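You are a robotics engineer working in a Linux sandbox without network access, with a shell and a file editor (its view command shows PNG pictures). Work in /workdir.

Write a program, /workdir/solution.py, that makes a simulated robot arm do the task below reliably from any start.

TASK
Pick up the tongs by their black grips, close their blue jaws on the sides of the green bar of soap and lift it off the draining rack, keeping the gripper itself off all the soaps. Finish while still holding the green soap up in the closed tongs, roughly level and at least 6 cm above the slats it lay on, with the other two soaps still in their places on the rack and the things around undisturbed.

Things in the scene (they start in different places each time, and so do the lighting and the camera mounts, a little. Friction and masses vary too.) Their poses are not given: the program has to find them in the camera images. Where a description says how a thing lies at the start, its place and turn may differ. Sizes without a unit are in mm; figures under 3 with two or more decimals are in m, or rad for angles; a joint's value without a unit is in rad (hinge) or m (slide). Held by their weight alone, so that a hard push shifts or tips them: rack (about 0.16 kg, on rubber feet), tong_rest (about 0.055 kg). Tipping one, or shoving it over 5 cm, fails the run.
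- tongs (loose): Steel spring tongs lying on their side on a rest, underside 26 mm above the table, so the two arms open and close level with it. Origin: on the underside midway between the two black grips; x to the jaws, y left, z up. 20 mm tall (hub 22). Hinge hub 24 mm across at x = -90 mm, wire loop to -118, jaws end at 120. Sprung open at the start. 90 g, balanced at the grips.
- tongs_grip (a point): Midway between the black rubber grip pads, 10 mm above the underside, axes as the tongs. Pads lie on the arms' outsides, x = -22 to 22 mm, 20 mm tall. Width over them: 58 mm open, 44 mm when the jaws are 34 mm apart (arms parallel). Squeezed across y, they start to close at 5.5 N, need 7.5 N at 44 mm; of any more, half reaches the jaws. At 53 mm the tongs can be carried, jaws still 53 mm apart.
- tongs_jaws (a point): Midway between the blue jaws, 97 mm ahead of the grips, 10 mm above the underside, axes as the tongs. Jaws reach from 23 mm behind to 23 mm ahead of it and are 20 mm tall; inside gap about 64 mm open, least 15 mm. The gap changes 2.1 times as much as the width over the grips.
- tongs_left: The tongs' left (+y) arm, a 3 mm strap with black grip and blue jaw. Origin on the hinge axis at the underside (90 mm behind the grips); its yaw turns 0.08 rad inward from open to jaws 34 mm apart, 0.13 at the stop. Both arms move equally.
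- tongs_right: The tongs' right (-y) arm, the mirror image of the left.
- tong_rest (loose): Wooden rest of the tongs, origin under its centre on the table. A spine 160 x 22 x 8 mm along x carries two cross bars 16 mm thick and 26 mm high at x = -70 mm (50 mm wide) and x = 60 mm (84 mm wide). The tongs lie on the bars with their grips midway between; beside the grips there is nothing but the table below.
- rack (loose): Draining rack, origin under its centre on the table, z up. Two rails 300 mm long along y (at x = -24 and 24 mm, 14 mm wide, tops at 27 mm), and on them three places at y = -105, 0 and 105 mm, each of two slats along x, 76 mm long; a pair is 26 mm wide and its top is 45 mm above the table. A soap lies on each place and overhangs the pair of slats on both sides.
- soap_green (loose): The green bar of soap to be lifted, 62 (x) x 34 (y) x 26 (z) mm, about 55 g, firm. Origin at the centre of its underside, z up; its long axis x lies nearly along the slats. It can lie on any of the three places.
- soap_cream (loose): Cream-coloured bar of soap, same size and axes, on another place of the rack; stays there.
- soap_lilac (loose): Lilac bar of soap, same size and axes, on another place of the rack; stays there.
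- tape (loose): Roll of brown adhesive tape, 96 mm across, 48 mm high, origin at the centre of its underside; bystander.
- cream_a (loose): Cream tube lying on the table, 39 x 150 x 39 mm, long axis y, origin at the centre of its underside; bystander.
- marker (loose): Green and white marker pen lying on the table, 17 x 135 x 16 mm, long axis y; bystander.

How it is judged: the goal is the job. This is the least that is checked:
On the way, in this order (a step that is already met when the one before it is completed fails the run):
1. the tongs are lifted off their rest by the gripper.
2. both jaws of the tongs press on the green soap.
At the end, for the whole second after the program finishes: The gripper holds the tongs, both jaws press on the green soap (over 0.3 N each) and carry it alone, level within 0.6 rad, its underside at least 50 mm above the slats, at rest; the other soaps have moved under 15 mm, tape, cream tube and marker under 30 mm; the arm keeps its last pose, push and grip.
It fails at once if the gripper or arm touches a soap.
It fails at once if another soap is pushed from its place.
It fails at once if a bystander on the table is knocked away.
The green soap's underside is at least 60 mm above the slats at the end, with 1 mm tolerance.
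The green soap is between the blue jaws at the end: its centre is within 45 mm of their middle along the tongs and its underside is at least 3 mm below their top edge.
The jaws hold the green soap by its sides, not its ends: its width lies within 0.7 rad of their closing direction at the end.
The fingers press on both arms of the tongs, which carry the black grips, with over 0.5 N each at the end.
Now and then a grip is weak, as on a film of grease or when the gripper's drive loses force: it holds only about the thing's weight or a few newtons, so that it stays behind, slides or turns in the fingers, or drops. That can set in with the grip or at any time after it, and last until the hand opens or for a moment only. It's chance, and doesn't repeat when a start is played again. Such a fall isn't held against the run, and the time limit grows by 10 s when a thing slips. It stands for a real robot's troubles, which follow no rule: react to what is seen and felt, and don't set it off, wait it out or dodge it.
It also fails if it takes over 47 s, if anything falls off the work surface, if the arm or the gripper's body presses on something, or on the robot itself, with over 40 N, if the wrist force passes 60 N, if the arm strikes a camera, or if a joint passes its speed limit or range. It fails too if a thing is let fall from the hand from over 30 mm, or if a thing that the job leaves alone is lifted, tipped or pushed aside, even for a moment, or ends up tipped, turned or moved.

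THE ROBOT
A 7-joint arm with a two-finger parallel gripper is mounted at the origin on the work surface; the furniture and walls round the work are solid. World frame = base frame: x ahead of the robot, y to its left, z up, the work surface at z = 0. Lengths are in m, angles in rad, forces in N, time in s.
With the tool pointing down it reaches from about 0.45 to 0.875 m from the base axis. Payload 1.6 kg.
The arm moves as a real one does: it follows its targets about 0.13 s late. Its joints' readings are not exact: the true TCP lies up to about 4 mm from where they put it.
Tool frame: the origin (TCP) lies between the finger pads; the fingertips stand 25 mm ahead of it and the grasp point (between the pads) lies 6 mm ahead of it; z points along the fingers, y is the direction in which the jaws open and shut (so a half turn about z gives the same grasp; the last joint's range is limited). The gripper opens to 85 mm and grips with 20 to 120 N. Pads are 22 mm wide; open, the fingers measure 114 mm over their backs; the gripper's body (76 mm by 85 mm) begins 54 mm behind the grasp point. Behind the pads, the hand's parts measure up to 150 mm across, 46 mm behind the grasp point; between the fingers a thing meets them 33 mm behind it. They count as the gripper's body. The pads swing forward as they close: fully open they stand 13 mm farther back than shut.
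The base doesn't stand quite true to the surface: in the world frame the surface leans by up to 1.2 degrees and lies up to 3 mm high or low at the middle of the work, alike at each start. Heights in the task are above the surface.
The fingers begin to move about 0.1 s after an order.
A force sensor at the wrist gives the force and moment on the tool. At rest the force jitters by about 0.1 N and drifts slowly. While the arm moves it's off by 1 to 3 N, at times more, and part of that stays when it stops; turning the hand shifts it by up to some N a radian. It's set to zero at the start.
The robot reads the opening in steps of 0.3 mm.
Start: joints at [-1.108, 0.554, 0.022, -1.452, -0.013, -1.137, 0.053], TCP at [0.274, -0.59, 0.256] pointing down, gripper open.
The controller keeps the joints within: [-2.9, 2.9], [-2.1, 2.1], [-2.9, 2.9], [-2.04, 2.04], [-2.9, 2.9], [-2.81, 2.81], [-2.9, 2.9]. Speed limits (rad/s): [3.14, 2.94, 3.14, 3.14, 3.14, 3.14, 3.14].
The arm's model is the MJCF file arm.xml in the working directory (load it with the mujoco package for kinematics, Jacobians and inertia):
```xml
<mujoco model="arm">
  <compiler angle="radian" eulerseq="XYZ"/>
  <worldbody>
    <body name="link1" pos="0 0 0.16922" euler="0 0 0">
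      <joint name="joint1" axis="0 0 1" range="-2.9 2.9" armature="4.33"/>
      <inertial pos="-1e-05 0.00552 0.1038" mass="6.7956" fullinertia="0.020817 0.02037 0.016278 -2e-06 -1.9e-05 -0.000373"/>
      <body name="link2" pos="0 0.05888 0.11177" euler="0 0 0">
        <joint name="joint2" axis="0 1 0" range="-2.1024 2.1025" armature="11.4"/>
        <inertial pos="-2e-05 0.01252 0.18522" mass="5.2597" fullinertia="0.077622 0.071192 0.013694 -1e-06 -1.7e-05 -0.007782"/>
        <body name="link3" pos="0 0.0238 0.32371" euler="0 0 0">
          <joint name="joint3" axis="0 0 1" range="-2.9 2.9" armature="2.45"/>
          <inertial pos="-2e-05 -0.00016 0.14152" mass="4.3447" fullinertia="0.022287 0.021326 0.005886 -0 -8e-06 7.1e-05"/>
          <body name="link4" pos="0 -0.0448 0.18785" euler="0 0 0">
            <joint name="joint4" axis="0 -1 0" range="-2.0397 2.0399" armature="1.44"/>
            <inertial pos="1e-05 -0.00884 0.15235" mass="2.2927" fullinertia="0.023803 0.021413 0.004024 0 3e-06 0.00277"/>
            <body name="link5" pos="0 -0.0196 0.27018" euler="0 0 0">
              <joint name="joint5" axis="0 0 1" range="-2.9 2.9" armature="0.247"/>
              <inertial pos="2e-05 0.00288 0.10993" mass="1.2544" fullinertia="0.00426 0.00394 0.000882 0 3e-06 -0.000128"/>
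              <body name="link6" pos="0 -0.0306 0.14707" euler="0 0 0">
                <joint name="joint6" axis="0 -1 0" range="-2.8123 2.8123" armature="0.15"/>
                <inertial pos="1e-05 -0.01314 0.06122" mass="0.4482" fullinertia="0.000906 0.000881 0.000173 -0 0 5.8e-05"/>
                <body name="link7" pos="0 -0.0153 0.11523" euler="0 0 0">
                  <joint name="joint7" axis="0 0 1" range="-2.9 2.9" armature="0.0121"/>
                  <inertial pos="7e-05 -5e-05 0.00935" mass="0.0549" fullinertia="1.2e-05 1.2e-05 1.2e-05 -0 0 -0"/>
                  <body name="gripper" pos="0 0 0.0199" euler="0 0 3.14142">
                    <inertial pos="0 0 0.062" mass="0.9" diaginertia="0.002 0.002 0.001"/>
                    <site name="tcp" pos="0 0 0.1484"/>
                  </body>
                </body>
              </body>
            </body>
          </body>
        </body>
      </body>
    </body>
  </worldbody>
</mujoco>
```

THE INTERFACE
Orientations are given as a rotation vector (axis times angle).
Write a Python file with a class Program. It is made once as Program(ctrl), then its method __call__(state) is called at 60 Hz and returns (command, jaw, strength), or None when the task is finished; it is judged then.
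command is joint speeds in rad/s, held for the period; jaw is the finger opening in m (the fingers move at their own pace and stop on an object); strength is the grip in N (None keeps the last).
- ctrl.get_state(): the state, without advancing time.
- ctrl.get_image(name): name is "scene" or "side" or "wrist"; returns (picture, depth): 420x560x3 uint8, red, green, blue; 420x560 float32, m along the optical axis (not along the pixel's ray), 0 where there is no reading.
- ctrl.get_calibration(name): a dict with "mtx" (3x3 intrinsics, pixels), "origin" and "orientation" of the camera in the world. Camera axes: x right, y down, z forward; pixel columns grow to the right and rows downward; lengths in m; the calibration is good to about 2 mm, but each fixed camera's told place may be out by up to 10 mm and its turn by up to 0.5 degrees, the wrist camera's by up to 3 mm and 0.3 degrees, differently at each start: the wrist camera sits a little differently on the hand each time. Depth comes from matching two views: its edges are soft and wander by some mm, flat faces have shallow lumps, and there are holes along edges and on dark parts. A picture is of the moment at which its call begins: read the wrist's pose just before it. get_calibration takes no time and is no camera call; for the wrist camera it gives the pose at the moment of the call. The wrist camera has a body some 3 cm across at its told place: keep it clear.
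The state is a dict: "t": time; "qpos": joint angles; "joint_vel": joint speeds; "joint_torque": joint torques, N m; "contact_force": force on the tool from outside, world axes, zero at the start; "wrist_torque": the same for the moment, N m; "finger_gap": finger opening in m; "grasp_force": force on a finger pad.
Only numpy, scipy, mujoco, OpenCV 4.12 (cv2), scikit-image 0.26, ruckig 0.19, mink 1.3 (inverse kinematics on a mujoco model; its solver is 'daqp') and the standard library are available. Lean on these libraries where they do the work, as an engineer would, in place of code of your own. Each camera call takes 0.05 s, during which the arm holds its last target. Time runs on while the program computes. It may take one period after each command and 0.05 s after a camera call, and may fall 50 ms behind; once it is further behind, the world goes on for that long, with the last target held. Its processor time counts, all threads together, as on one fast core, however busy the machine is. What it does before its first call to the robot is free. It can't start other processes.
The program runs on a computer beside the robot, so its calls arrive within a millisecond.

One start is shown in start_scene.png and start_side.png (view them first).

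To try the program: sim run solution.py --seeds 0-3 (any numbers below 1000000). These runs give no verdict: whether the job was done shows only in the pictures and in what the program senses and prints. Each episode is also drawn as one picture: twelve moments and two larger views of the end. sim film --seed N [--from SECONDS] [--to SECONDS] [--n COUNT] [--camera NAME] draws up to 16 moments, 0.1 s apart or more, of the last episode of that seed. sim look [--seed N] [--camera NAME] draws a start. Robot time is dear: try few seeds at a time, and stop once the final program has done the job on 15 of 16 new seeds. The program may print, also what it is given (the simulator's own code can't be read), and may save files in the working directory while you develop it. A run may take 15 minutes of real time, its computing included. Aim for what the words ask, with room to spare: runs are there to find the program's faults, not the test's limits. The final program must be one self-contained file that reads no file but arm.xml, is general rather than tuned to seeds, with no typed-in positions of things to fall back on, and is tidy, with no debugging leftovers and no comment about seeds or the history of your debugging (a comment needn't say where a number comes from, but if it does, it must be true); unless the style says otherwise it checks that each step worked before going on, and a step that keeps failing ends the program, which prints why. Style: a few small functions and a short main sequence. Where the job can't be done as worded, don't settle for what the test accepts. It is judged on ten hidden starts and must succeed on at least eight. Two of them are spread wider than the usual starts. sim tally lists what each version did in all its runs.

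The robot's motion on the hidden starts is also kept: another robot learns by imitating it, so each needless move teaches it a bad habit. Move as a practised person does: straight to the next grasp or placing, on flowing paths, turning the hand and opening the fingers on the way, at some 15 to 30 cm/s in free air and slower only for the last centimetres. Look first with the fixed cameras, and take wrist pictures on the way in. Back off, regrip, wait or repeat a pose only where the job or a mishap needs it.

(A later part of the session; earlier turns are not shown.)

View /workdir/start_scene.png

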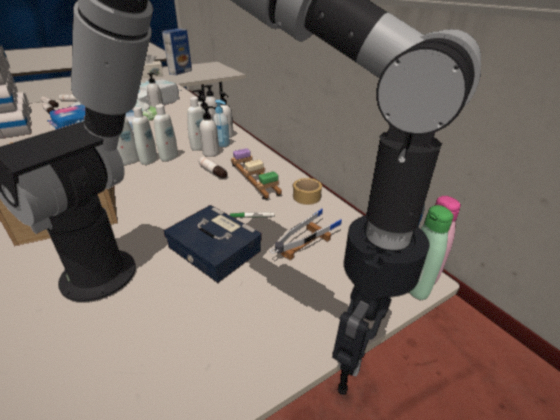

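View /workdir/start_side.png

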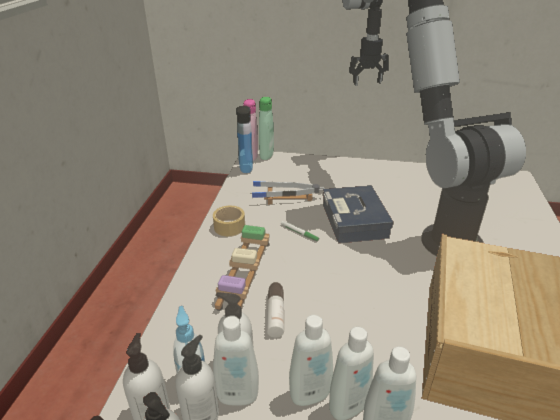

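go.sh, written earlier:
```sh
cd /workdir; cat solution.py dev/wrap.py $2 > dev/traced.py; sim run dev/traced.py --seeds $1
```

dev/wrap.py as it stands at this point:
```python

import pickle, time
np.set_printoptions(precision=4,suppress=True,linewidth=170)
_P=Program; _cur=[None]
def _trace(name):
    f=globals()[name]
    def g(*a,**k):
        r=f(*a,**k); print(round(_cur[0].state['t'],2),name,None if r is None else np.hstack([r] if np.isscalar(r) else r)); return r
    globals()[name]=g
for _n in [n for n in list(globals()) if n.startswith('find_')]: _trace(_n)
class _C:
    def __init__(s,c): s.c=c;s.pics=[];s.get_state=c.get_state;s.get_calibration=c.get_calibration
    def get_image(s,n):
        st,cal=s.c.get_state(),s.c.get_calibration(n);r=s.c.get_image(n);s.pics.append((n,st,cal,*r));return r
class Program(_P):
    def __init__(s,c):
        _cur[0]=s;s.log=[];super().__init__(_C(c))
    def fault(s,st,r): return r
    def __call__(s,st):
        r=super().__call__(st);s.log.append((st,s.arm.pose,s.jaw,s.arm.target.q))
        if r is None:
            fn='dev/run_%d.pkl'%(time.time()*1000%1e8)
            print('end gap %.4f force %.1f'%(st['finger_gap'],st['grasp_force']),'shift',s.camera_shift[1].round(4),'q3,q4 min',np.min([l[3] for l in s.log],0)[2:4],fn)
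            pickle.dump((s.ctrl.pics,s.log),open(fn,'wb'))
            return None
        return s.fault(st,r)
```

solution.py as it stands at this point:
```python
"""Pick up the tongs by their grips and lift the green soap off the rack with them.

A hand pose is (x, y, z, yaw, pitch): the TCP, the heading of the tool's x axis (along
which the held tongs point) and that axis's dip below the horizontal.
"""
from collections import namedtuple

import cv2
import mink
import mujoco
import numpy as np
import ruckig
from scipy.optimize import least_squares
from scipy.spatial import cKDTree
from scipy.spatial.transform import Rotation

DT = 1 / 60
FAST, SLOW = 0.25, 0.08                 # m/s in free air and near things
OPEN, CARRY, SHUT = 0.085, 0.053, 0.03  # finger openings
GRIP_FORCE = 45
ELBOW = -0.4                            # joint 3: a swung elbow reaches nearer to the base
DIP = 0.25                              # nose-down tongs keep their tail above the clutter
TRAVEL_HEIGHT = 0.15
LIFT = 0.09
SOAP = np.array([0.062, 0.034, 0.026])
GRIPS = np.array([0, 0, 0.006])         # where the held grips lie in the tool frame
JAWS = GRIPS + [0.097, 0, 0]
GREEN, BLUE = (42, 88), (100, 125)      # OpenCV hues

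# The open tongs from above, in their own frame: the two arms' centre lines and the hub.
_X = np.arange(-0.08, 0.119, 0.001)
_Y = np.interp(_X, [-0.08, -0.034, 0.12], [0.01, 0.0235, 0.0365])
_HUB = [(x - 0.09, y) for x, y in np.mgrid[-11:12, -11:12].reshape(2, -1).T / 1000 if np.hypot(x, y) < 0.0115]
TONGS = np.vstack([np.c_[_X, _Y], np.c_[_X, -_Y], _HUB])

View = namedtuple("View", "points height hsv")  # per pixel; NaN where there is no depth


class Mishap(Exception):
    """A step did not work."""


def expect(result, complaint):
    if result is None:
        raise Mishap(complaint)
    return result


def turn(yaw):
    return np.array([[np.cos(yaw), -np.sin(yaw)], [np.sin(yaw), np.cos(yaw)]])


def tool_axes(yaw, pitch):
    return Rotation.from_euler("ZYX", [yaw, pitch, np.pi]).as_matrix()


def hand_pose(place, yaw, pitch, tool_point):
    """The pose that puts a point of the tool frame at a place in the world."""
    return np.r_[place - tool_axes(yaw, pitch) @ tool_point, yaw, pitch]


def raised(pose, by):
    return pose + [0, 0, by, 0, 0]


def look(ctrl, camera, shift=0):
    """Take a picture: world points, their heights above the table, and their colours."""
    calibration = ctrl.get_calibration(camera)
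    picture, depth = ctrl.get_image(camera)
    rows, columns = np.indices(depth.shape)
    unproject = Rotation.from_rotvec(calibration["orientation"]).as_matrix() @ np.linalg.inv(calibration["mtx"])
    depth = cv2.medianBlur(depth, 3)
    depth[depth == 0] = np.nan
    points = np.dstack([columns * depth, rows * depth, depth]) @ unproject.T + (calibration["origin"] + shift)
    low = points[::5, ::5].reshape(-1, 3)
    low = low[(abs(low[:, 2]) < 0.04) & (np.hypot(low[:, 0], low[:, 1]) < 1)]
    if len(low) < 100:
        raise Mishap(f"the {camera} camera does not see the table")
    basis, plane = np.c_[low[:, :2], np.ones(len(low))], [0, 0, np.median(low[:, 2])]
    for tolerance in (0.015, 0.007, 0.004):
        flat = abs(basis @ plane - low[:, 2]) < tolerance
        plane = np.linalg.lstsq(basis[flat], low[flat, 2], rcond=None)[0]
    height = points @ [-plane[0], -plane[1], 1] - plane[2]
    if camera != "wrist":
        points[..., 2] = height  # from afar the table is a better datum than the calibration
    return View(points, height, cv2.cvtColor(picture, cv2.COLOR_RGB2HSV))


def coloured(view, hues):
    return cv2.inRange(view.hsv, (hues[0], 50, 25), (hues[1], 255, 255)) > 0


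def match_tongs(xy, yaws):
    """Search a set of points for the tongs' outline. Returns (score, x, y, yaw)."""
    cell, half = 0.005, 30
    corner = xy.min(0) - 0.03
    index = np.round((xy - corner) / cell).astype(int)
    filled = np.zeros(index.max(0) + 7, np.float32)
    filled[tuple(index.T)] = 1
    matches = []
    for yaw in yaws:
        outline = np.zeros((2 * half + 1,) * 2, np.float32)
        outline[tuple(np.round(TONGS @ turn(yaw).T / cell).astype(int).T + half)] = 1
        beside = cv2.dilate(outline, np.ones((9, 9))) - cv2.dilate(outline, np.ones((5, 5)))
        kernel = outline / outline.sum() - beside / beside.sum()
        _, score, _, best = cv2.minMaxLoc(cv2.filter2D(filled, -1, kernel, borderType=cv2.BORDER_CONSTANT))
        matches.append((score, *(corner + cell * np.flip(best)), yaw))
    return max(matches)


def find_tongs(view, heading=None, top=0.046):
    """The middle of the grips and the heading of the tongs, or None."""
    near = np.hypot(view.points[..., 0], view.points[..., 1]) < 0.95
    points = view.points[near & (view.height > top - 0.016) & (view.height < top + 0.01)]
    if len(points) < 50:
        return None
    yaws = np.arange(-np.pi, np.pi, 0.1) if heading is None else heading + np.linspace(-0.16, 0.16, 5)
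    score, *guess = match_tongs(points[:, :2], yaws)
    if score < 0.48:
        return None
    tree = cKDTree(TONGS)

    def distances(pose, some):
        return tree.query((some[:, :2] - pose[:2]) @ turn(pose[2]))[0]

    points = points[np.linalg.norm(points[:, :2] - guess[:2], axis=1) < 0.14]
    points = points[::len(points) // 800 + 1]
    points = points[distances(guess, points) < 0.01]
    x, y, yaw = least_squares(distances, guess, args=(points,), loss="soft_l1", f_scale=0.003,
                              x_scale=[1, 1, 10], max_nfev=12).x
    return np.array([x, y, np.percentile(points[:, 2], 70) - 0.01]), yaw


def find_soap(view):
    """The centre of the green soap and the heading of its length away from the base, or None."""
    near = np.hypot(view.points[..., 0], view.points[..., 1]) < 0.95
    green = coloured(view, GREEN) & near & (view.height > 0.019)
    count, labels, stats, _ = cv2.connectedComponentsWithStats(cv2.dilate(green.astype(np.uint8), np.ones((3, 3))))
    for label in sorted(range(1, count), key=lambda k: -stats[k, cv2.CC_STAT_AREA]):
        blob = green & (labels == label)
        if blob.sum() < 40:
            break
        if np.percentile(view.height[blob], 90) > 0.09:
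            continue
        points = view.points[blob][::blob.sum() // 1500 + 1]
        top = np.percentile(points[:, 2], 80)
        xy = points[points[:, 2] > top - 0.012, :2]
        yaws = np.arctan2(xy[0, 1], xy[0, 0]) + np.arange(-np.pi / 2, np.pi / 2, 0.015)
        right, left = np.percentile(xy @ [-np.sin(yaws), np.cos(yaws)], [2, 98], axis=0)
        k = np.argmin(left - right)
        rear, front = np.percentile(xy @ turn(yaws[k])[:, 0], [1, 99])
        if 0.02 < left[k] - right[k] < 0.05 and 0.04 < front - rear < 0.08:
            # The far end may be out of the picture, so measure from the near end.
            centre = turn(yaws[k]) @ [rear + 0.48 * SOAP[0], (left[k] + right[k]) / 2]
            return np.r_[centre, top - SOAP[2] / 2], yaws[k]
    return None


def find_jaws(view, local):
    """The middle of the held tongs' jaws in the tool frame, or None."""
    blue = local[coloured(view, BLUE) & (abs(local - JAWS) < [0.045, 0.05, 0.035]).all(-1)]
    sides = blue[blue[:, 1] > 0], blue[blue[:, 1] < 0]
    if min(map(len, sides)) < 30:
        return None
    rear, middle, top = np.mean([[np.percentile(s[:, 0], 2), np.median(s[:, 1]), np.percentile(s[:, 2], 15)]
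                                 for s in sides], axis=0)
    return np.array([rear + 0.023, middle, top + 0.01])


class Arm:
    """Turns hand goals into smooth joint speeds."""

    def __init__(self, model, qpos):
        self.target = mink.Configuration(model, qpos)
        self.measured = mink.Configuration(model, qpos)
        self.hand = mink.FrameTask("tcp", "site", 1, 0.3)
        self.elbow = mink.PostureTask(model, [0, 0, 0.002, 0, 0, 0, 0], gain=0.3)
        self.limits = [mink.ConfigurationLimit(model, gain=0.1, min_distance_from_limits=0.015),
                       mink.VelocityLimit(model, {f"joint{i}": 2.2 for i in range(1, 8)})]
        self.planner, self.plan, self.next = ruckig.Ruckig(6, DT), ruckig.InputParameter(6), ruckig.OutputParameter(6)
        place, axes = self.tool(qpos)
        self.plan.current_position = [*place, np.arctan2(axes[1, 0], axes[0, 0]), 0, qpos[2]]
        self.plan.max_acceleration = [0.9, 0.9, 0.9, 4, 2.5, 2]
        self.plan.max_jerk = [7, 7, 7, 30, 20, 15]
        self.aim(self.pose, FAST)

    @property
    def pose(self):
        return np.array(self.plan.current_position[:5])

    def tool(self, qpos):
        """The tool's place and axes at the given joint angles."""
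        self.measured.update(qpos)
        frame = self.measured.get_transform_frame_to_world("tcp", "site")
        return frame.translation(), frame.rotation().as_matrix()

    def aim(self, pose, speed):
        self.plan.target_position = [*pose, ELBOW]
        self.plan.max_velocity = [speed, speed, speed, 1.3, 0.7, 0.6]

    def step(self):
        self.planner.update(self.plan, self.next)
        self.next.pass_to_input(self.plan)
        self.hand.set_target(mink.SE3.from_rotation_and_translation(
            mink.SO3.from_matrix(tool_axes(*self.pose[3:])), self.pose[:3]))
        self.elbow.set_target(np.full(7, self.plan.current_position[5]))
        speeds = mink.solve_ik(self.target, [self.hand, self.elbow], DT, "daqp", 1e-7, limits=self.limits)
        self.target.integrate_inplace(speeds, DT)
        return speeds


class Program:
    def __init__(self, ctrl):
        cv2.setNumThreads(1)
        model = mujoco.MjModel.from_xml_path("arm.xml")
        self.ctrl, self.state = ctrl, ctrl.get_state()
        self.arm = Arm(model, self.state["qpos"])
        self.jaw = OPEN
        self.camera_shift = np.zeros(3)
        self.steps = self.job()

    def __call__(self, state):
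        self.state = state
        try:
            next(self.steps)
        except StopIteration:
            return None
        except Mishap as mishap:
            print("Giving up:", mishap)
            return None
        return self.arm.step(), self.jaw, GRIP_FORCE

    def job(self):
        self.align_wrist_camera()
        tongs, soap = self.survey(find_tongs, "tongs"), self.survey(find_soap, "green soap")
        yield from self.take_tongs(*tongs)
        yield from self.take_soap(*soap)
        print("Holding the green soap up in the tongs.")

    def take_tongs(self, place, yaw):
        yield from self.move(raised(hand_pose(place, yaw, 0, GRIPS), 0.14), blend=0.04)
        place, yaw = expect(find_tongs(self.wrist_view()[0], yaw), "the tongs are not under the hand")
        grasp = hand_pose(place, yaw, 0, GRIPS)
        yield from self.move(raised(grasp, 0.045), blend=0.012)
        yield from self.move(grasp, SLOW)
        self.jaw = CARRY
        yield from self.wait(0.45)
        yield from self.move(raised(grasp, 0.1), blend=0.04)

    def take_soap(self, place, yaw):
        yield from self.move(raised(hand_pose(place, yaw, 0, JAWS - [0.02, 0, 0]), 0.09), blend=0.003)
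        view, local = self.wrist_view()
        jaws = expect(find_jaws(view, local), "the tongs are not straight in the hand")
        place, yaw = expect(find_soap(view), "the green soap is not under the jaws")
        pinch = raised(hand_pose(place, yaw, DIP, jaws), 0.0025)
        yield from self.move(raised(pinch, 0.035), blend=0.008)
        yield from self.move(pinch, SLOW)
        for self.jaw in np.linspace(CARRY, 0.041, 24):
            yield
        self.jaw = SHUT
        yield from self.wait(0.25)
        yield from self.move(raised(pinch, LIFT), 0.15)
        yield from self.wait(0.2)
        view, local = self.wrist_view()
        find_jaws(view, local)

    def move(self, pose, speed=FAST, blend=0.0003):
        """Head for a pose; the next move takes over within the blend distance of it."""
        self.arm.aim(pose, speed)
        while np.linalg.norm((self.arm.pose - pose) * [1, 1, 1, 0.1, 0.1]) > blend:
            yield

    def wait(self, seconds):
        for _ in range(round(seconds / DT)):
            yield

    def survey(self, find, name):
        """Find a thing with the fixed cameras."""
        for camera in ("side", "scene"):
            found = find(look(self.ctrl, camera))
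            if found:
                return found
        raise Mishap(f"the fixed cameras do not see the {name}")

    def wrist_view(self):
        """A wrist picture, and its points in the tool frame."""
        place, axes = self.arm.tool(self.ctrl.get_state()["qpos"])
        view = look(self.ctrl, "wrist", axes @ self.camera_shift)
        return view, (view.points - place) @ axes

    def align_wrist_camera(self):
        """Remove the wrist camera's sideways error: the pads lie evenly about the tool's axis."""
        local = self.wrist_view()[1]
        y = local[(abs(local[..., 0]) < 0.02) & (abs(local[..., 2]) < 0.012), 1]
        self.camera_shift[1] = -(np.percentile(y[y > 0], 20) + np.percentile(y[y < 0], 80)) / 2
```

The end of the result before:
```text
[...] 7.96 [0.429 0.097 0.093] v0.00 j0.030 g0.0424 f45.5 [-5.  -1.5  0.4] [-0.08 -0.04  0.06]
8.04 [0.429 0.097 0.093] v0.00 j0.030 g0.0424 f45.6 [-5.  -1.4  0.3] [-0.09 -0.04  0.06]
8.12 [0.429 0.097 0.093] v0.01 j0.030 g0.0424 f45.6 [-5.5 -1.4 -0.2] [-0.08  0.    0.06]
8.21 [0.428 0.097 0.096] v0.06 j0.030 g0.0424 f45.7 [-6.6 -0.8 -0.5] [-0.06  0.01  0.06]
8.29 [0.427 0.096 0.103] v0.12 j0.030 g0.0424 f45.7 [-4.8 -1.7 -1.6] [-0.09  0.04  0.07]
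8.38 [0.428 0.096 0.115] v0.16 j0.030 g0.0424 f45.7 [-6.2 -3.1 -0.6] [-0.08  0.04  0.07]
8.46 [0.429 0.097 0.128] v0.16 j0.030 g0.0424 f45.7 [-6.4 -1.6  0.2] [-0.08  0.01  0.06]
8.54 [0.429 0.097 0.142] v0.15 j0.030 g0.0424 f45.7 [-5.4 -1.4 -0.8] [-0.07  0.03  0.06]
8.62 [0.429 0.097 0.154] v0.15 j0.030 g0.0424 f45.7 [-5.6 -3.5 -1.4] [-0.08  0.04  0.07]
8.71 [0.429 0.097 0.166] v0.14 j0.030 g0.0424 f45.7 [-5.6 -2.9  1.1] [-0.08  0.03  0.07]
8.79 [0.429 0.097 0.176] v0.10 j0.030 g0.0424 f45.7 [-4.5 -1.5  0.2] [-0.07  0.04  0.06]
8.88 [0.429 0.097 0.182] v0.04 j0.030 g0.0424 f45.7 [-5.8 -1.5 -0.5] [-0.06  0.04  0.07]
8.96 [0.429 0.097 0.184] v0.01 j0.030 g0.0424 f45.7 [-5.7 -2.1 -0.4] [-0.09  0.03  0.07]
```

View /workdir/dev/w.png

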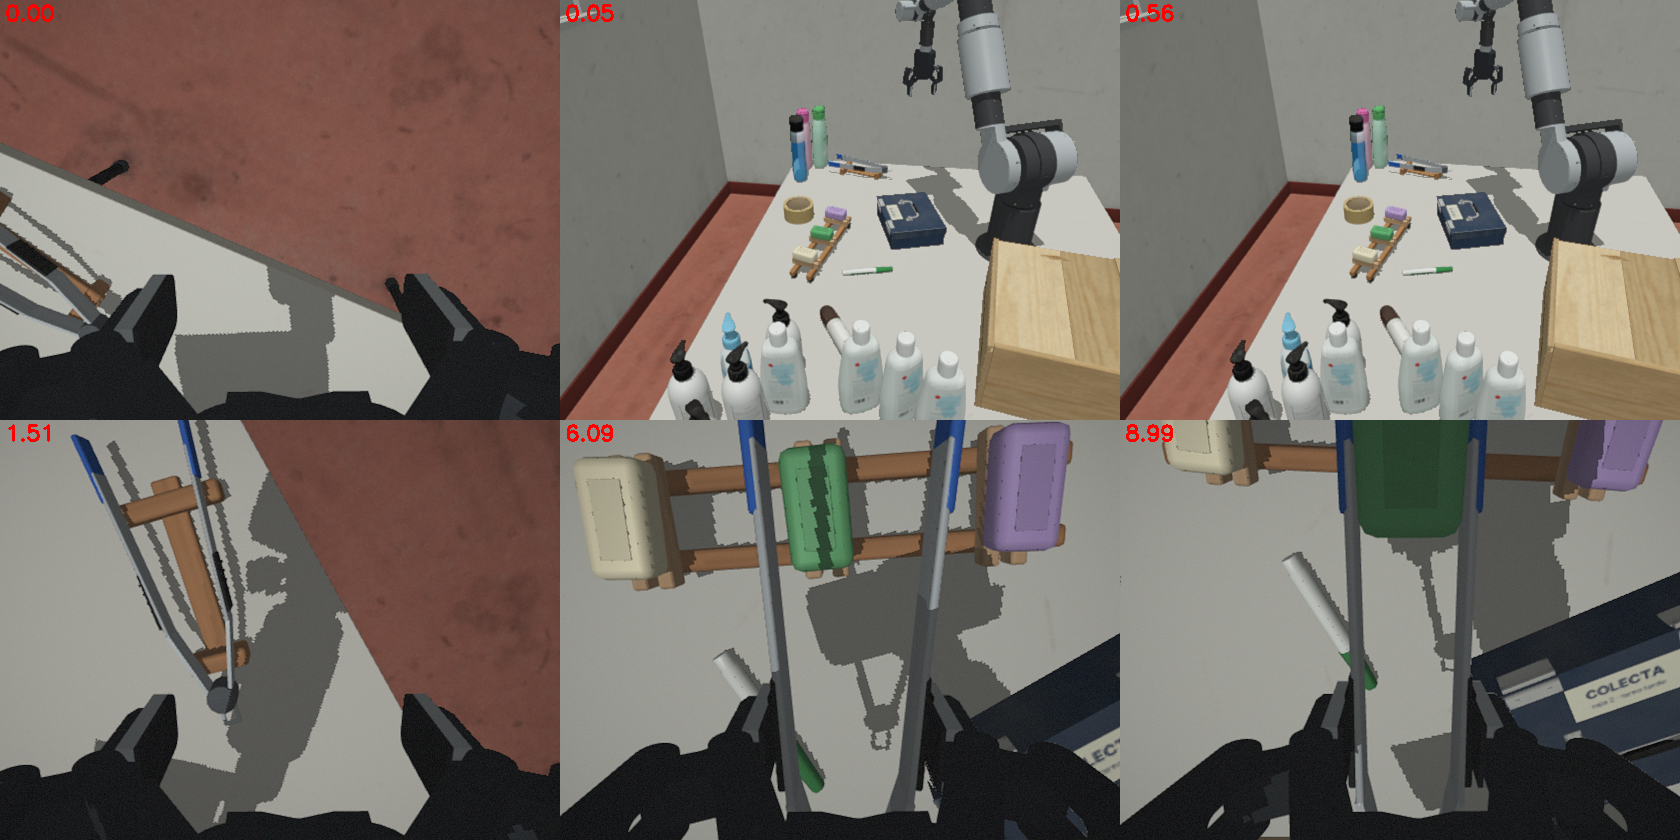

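```bash
cd /workdir; python - <<'E'
s=open('solution.py').read()
a=s.index('    def job(self):');b=s.index('    def wrist_view')
s=s[:a]+'''    def job(self):
        self.align_wrist_camera()
        tongs, soap = self.survey()
        for _ in range(ATTEMPTS):
            try:
                yield from self.take_tongs(tongs)
                yield from self.carry_to(soap)
                yield from self.pinch_soap()
                yield from self.lift_soap()
                print("Holding the green soap up in the tongs.")
                return
            except Mishap as mishap:
                print(f"{self.state['t']:.1f} s: {mishap}")
                yield from self.let_go()
                tongs, soap = self.survey()
        raise Mishap(f"{ATTEMPTS} attempts have failed")

    def take_tongs(self, tongs):
        yield from self.move(raised(hand_pose(*tongs, 0, GRIPS), 0.14), blend=0.04)
        view, _ = self.wrist_view()
        tongs = find_tongs(view, tongs[1])
        check(tongs, "the tongs are not under the hand")
        self.grasp = hand_pose(*tongs, 0, GRIPS)
        self.jaw = READY
        yield from self.descend(self.grasp)
        yield from self.close_to(CARRY, 0.45)
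        check(self.has_tongs(), "the fingers have missed the grips")

    def carry_to(self, soap):
        hover = raised(hand_pose(*soap, 0, JAWS - [0.015, 0, 0]), 0.095)
        yield from self.move(clear_start(raised(self.grasp, 0.105), hover, self.tall), blend=0.04, watch=self.watch_tongs)
        yield from self.move(hover, blend=0.005, watch=self.watch_tongs)

    def pinch_soap(self):
        view, local = self.wrist_view()
        jaws, soap = find_jaws(view, local), find_soap(view)
        check(jaws is not None and np.linalg.norm(jaws - JAWS) < 0.02, "the tongs have shifted in the fingers")
        check(soap, "the green soap is not under the jaws")
        self.jaws, self.pinch = jaws, raised(hand_pose(*soap, DIP, jaws), 0.003)
        yield from self.descend(self.pinch, self.watch_tongs)
        yield from self.close_to(0.04, 0.35)
        self.jaw = SHUT
        yield from self.wait(0.1)
        self.watch_soap()

    def lift_soap(self):
        for remaining in (LIFT - 0.03, 0.0001):
            yield from self.move(raised(self.pinch, LIFT), 0.15, remaining, self.watch_soap)
            view, local = self.wrist_view()
            jaws = find_jaws(view, local)
            check(jaws is not None and abs(jaws[2] - self.jaws[2]) < 0.012, "the tongs have turned in the fingers")
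            check(soap_in_jaws(view, local, jaws), "the soap has stayed behind")

    def let_go(self):
        raise Mishap("no recovery yet")
        yield

    def has_tongs(self):
        return self.state["grasp_force"] > 0.5

    def watch_tongs(self):
        check(self.has_tongs(), "the tongs have slipped from the fingers")

    def watch_soap(self):
        self.watch_tongs()
        check(0.039 < self.state["finger_gap"] < 0.046, "the jaws are not closed on the soap")

    def move(self, pose, speed=FAST, blend=0.0003, watch=None, sink=0):
        """Head for a pose; the next move takes over within the blend distance of it."""
        self.arm.aim(pose, speed, sink)
        while np.linalg.norm((self.arm.pose - pose) * [1, 1, 1, 0.1, 0.1]) > blend:
            yield
            if watch:
                watch()

    def descend(self, pose, watch=None):
        """Come down on a pose, the last centimetres straight and slowly."""
        yield from self.move(raised(pose, 0.035), FAST, 0.002, watch, sink=SLOW)
        yield from self.move(pose, SLOW, watch=watch)

    def close_to(self, opening, seconds):
        """Close the fingers, easing off towards the end."""
        for self.jaw in opening + (self.jaw - opening) * np.linspace(1, 0, round(seconds / DT)) ** 1.5:
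            yield
        yield from self.wait(0.05)

    def wait(self, seconds):
        for _ in range(round(seconds / DT)):
            yield

    def survey(self):
        """Find the tongs, the green soap and the tall things around with the fixed cameras."""
        tongs = soap = None
        for camera in ("side", "scene"):
            view = look(self.ctrl, camera)
            tongs, soap = tongs or find_tongs(view), soap or find_soap(view)
            self.tall = self.tall or cKDTree(view.points[abs(view.height - 0.15) < 0.035, :2])
            if tongs and soap:
                return tongs, soap
        raise Mishap(f"the cameras do not see the {'green soap' if tongs else 'tongs'}")

'''+s[b:]
s=s.replace('''def expect(result, complaint):
    if result is None:
        raise Mishap(complaint)
    return result
''','''def check(condition, complaint):
    if not condition:
        raise Mishap(complaint)
''').replace('''    def aim(self, pose, speed):
        self.plan.target_position = [*pose, ELBOW]
''','''    def aim(self, pose, speed, sink=0):
        """Set the goal, to be reached at rest or sinking at the given speed."""
        way = abs(pose - self.pose)[:3] + 1e-6
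        speed *= way.max() / np.linalg.norm(way)
        self.plan.target_position = [*pose, ELBOW]
        self.plan.target_velocity = [0, 0, -sink, 0, 0, 0]
''').replace("OPEN, CARRY, SHUT = 0.085, 0.053, 0.03 ","OPEN, READY, CARRY, SHUT = 0.085, 0.075, 0.053, 0.03 ").replace("FAST, SLOW = 0.25","FAST, SLOW = 0.28").replace("TRAVEL_HEIGHT = 0.15\n","").replace("1.3, 0.7, 0.6]","1.3, 0.8, 0.6]").replace("4, 2.5, 2]","4, 3.5, 2]").replace("30, 20, 15]","30, 30, 15]")
s=s.replace("        self.steps = self.job()","        self.tall = None\n        self.steps = self.job()")
s=s.replace('''class Arm:''','''def soap_in_jaws(view, local, jaws):
    return np.sum(coloured(view, GREEN) & (abs(local - jaws) < [0.035, 0.02, 0.02]).all(-1) & (local[..., 2] < jaws[2] + 0.002)) > 500


def clear_start(start, end, tall):
    """Draw the start of a carry back, if need be, until the jaws pass clear of tall things."""
    for back in (0, 0.02, 0.04, 0.06):
        pose = start - np.r_[back * turn(start[3])[:, 0], 0, 0, 0]
        tips = [p[:2] + turn(p[3]) @ [0.12, side] for p in np.linspace(pose, end, 25)[:18] for side in (-0.03, 0.03)]
        if tall.query(tips, k=[8])[0].min() > 0.03:
            break
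    return pose


class Arm:''')
open('solution.py','w').write(s)
E
sed -i "s/if n.startswith('find_')\]/if n.startswith(('find_','clear_','soap_in'))]/" dev/wrap.py; sh dev/go.sh 2-13 | grep -v drawn
```

```text
seed 2: stopped at 0.10 s: the program stopped with an error, or used up its computing time (0.1 s)
  peaks (forces smoothed over 0.04 s; joint_speed as a share of its limit): {'wrist_N': 0.02, 'joint_speed': 0.0}
  printed:
    Traceback (most recent call last):
      File "/workdir/dev/traced.py", line 381, in __call__
        r=super().__call__(st);s.log.append((st,s.arm.pose,s.jaw,s.arm.target.q))
      File "/workdir/dev/traced.py", line 242, in __call__
        next(self.steps)
        ~~~~^^^^^^^^^^^^
      File "/workdir/dev/traced.py", line 253, in job
        for _ in range(ATTEMPTS):
                       ^^^^^^^^
    NameError: name 'ATTEMPTS' is not defined
    0.0 find_tongs [ 0.5228 -0.2476  0.0284  0.2398]
    0.0 find_soap [ 0.59    0.212   0.0556 -0.2521]
seed 3: stopped at 0.10 s: the program stopped with an error, or used up its computing time (0.1 s)
  peaks (forces smoothed over 0.04 s; joint_speed as a share of its limit): {'wrist_N': 0.02, 'joint_speed': 0.0}
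  printed:
    Traceback (most recent call last):
      File "/workdir/dev/traced.py", line 381, in __call__
        r=super().__call__(st);s.log.append((st,s.arm.pose,s.jaw,s.arm.target.q))
      File "/workdir/dev/traced.py", line 242, in __call__
        next(self.steps)
        ~~~~^^^^^^^^^^^^
      File "/workdir/dev/traced.py", line 253, in job
        for _ in range(ATTEMPTS):
                       ^^^^^^^^
    NameError: name 'ATTEMPTS' is not defined
    0.0 find_tongs [ 0.5799 -0.2195  0.0289 -0.0208]
    0.0 find_soap [ 0.6631 -0.0243  0.0586  0.057 ]
seed 4: stopped at 0.10 s: the program stopped with an error, or used up its computing time (0.1 s)
  peaks (forces smoothed over 0.04 s; joint_speed as a share of its limit): {'wrist_N': 0.02, 'joint_speed': 0.0}
  printed:
    Traceback (most recent call last):
      File "/workdir/dev/traced.py", line 381, in __call__
        r=super().__call__(st);s.log.append((st,s.arm.pose,s.jaw,s.arm.target.q))
      File "/workdir/dev/traced.py", line 242, in __call__
        next(self.steps)
        ~~~~^^^^^^^^^^^^
      File "/workdir/dev/traced.py", line 253, in job
        for _ in range(ATTEMPTS):
                       ^^^^^^^^
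    NameError: name 'ATTEMPTS' is not defined
    0.0 find_tongs [ 0.4642 -0.364   0.0299  0.0862]
    0.0 find_soap [ 0.5785  0.2755  0.0562 -0.3587]
seed 5: stopped at 0.15 s: the program stopped with an error, or used up its computing time (0.15 s, 0.05 s of it while the program computed)
  peaks (forces smoothed over 0.04 s; joint_speed as a share of its limit): {'wrist_N': 0.02, 'joint_speed': 0.0}
  printed:
    Traceback (most recent call last):
      File "/workdir/dev/traced.py", line 381, in __call__
        r=super().__call__(st);s.log.append((st,s.arm.pose,s.jaw,s.arm.target.q))
      File "/workdir/dev/traced.py", line 242, in __call__
        next(self.steps)
        ~~~~^^^^^^^^^^^^
      File "/workdir/dev/traced.py", line 253, in job
        for _ in range(ATTEMPTS):
                       ^^^^^^^^
    NameError: name 'ATTEMPTS' is not defined
    0.0 find_tongs [ 0.4241 -0.2894  0.0299  0.1721]
    0.0 find_soap [ 0.5784  0.074   0.0559 -0.1694]
seed 6: stopped at 0.10 s: the program stopped with an error, or used up its computing time (0.1 s)
  peaks (forces smoothed over 0.04 s; joint_speed as a share of its limit): {'wrist_N': 0.02, 'joint_speed': 0.0}
  printed:
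    Traceback (most recent call last):
      File "/workdir/dev/traced.py", line 381, in __call__
        r=super().__call__(st);s.log.append((st,s.arm.pose,s.jaw,s.arm.target.q))
      File "/workdir/dev/traced.py", line 242, in __call__
        next(self.steps)
        ~~~~^^^^^^^^^^^^
      File "/workdir/dev/traced.py", line 253, in job
        for _ in range(ATTEMPTS):
                       ^^^^^^^^
    NameError: name 'ATTEMPTS' is not defined
    0.0 find_tongs [ 0.4735 -0.2202  0.0294  0.4738]
    0.0 find_soap [ 0.5557  0.2138  0.0588 -0.0414]
seed 7: stopped at 0.10 s: the program stopped with an error, or used up its computing time (0.1 s)
  peaks (forces smoothed over 0.04 s; joint_speed as a share of its limit): {'wrist_N': 0.02, 'joint_speed': 0.0}
  printed:
    Traceback (most recent call last):
      File "/workdir/dev/traced.py", line 381, in __call__
        r=super().__call__(st);s.log.append((st,s.arm.pose,s.jaw,s.arm.target.q))
      File "/workdir/dev/traced.py", line 242, in __call__
        next(self.steps)
        ~~~~^^^^^^^^^^^^
      File "/workdir/dev/traced.py", line 253, in job
        for _ in range(ATTEMPTS):
                       ^^^^^^^^
    NameError: name 'ATTEMPTS' is not defined
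    0.0 find_tongs [ 0.5878 -0.1895  0.0293  0.0901]
    0.0 find_soap [ 0.5058  0.0761  0.0589 -0.1955]
seed 8: stopped at 0.10 s: the program stopped with an error, or used up its computing time (0.1 s)
  peaks (forces smoothed over 0.04 s; joint_speed as a share of its limit): {'wrist_N': 0.02, 'joint_speed': 0.0}
  printed:
    Traceback (most recent call last):
      File "/workdir/dev/traced.py", line 381, in __call__
        r=super().__call__(st);s.log.append((st,s.arm.pose,s.jaw,s.arm.target.q))
      File "/workdir/dev/traced.py", line 242, in __call__
        next(self.steps)
        ~~~~^^^^^^^^^^^^
      File "/workdir/dev/traced.py", line 253, in job
        for _ in range(ATTEMPTS):
                       ^^^^^^^^
    NameError: name 'ATTEMPTS' is not defined
    0.0 find_tongs [ 0.4841 -0.2254  0.029   0.5645]
    0.0 find_soap [0.486  0.2666 0.0594 0.0761]
seed 9: stopped at 0.10 s: the program stopped with an error, or used up its computing time (0.1 s)
  peaks (forces smoothed over 0.04 s; joint_speed as a share of its limit): {'wrist_N': 0.02, 'joint_speed': 0.0}
  printed:
    Traceback (most recent call last):
      File "/workdir/dev/traced.py", line 381, in __call__
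        r=super().__call__(st);s.log.append((st,s.arm.pose,s.jaw,s.arm.target.q))
      File "/workdir/dev/traced.py", line 242, in __call__
        next(self.steps)
        ~~~~^^^^^^^^^^^^
      File "/workdir/dev/traced.py", line 253, in job
        for _ in range(ATTEMPTS):
                       ^^^^^^^^
    NameError: name 'ATTEMPTS' is not defined
    0.0 find_tongs [ 0.4495 -0.3056  0.0298 -0.1219]
    0.0 find_soap [0.6427 0.2446 0.0574 0.1838]
seed 10: stopped at 0.10 s: the program stopped with an error, or used up its computing time (0.1 s)
  peaks (forces smoothed over 0.04 s; joint_speed as a share of its limit): {'wrist_N': 0.02, 'joint_speed': 0.0}
  printed:
    Traceback (most recent call last):
      File "/workdir/dev/traced.py", line 381, in __call__
        r=super().__call__(st);s.log.append((st,s.arm.pose,s.jaw,s.arm.target.q))
      File "/workdir/dev/traced.py", line 242, in __call__
        next(self.steps)
        ~~~~^^^^^^^^^^^^
      File "/workdir/dev/traced.py", line 253, in job
        for _ in range(ATTEMPTS):
                       ^^^^^^^^
    NameError: name 'ATTEMPTS' is not defined
    0.0 find_tongs [ 0.4581 -0.1818  0.0291  0.5243]
    0.0 find_soap [ 0.6198  0.1009  0.0585 -0.1533]
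seed 11: stopped at 0.10 s: the program stopped with an error, or used up its computing time (0.1 s)
  peaks (forces smoothed over 0.04 s; joint_speed as a share of its limit): {'wrist_N': 0.02, 'joint_speed': 0.0}
  printed:
    Traceback (most recent call last):
      File "/workdir/dev/traced.py", line 381, in __call__
        r=super().__call__(st);s.log.append((st,s.arm.pose,s.jaw,s.arm.target.q))
      File "/workdir/dev/traced.py", line 242, in __call__
        next(self.steps)
        ~~~~^^^^^^^^^^^^
      File "/workdir/dev/traced.py", line 253, in job
        for _ in range(ATTEMPTS):
                       ^^^^^^^^
    NameError: name 'ATTEMPTS' is not defined
    0.0 find_tongs [ 0.42   -0.3327  0.0294 -0.5376]
    0.0 find_soap [ 0.5749  0.126   0.0576 -0.2357]
seed 12: stopped at 0.10 s: the program stopped with an error, or used up its computing time (0.1 s)
  peaks (forces smoothed over 0.04 s; joint_speed as a share of its limit): {'wrist_N': 0.02, 'joint_speed': 0.0}
  printed:
    Traceback (most recent call last):
      File "/workdir/dev/traced.py", line 381, in __call__
        r=super().__call__(st);s.log.append((st,s.arm.pose,s.jaw,s.arm.target.q))
      File "/workdir/dev/traced.py", line 242, in __call__
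        next(self.steps)
        ~~~~^^^^^^^^^^^^
      File "/workdir/dev/traced.py", line 253, in job
        for _ in range(ATTEMPTS):
                       ^^^^^^^^
    NameError: name 'ATTEMPTS' is not defined
    0.0 find_tongs [ 0.4511 -0.3768  0.0292  0.0857]
    0.0 find_soap [ 0.4931  0.3805  0.059  -0.2199]
seed 13: stopped at 0.10 s: the program stopped with an error, or used up its computing time (0.1 s)
  peaks (forces smoothed over 0.04 s; joint_speed as a share of its limit): {'wrist_N': 0.02, 'joint_speed': 0.0}
  printed:
    Traceback (most recent call last):
      File "/workdir/dev/traced.py", line 381, in __call__
        r=super().__call__(st);s.log.append((st,s.arm.pose,s.jaw,s.arm.target.q))
      File "/workdir/dev/traced.py", line 242, in __call__
        next(self.steps)
        ~~~~^^^^^^^^^^^^
      File "/workdir/dev/traced.py", line 253, in job
        for _ in range(ATTEMPTS):
                       ^^^^^^^^
    NameError: name 'ATTEMPTS' is not defined
    0.0 find_tongs [ 0.4995 -0.2126  0.03    0.2556]
    0.0 find_soap [ 0.5396  0.2886  0.0574 -0.2062]
12 run
```

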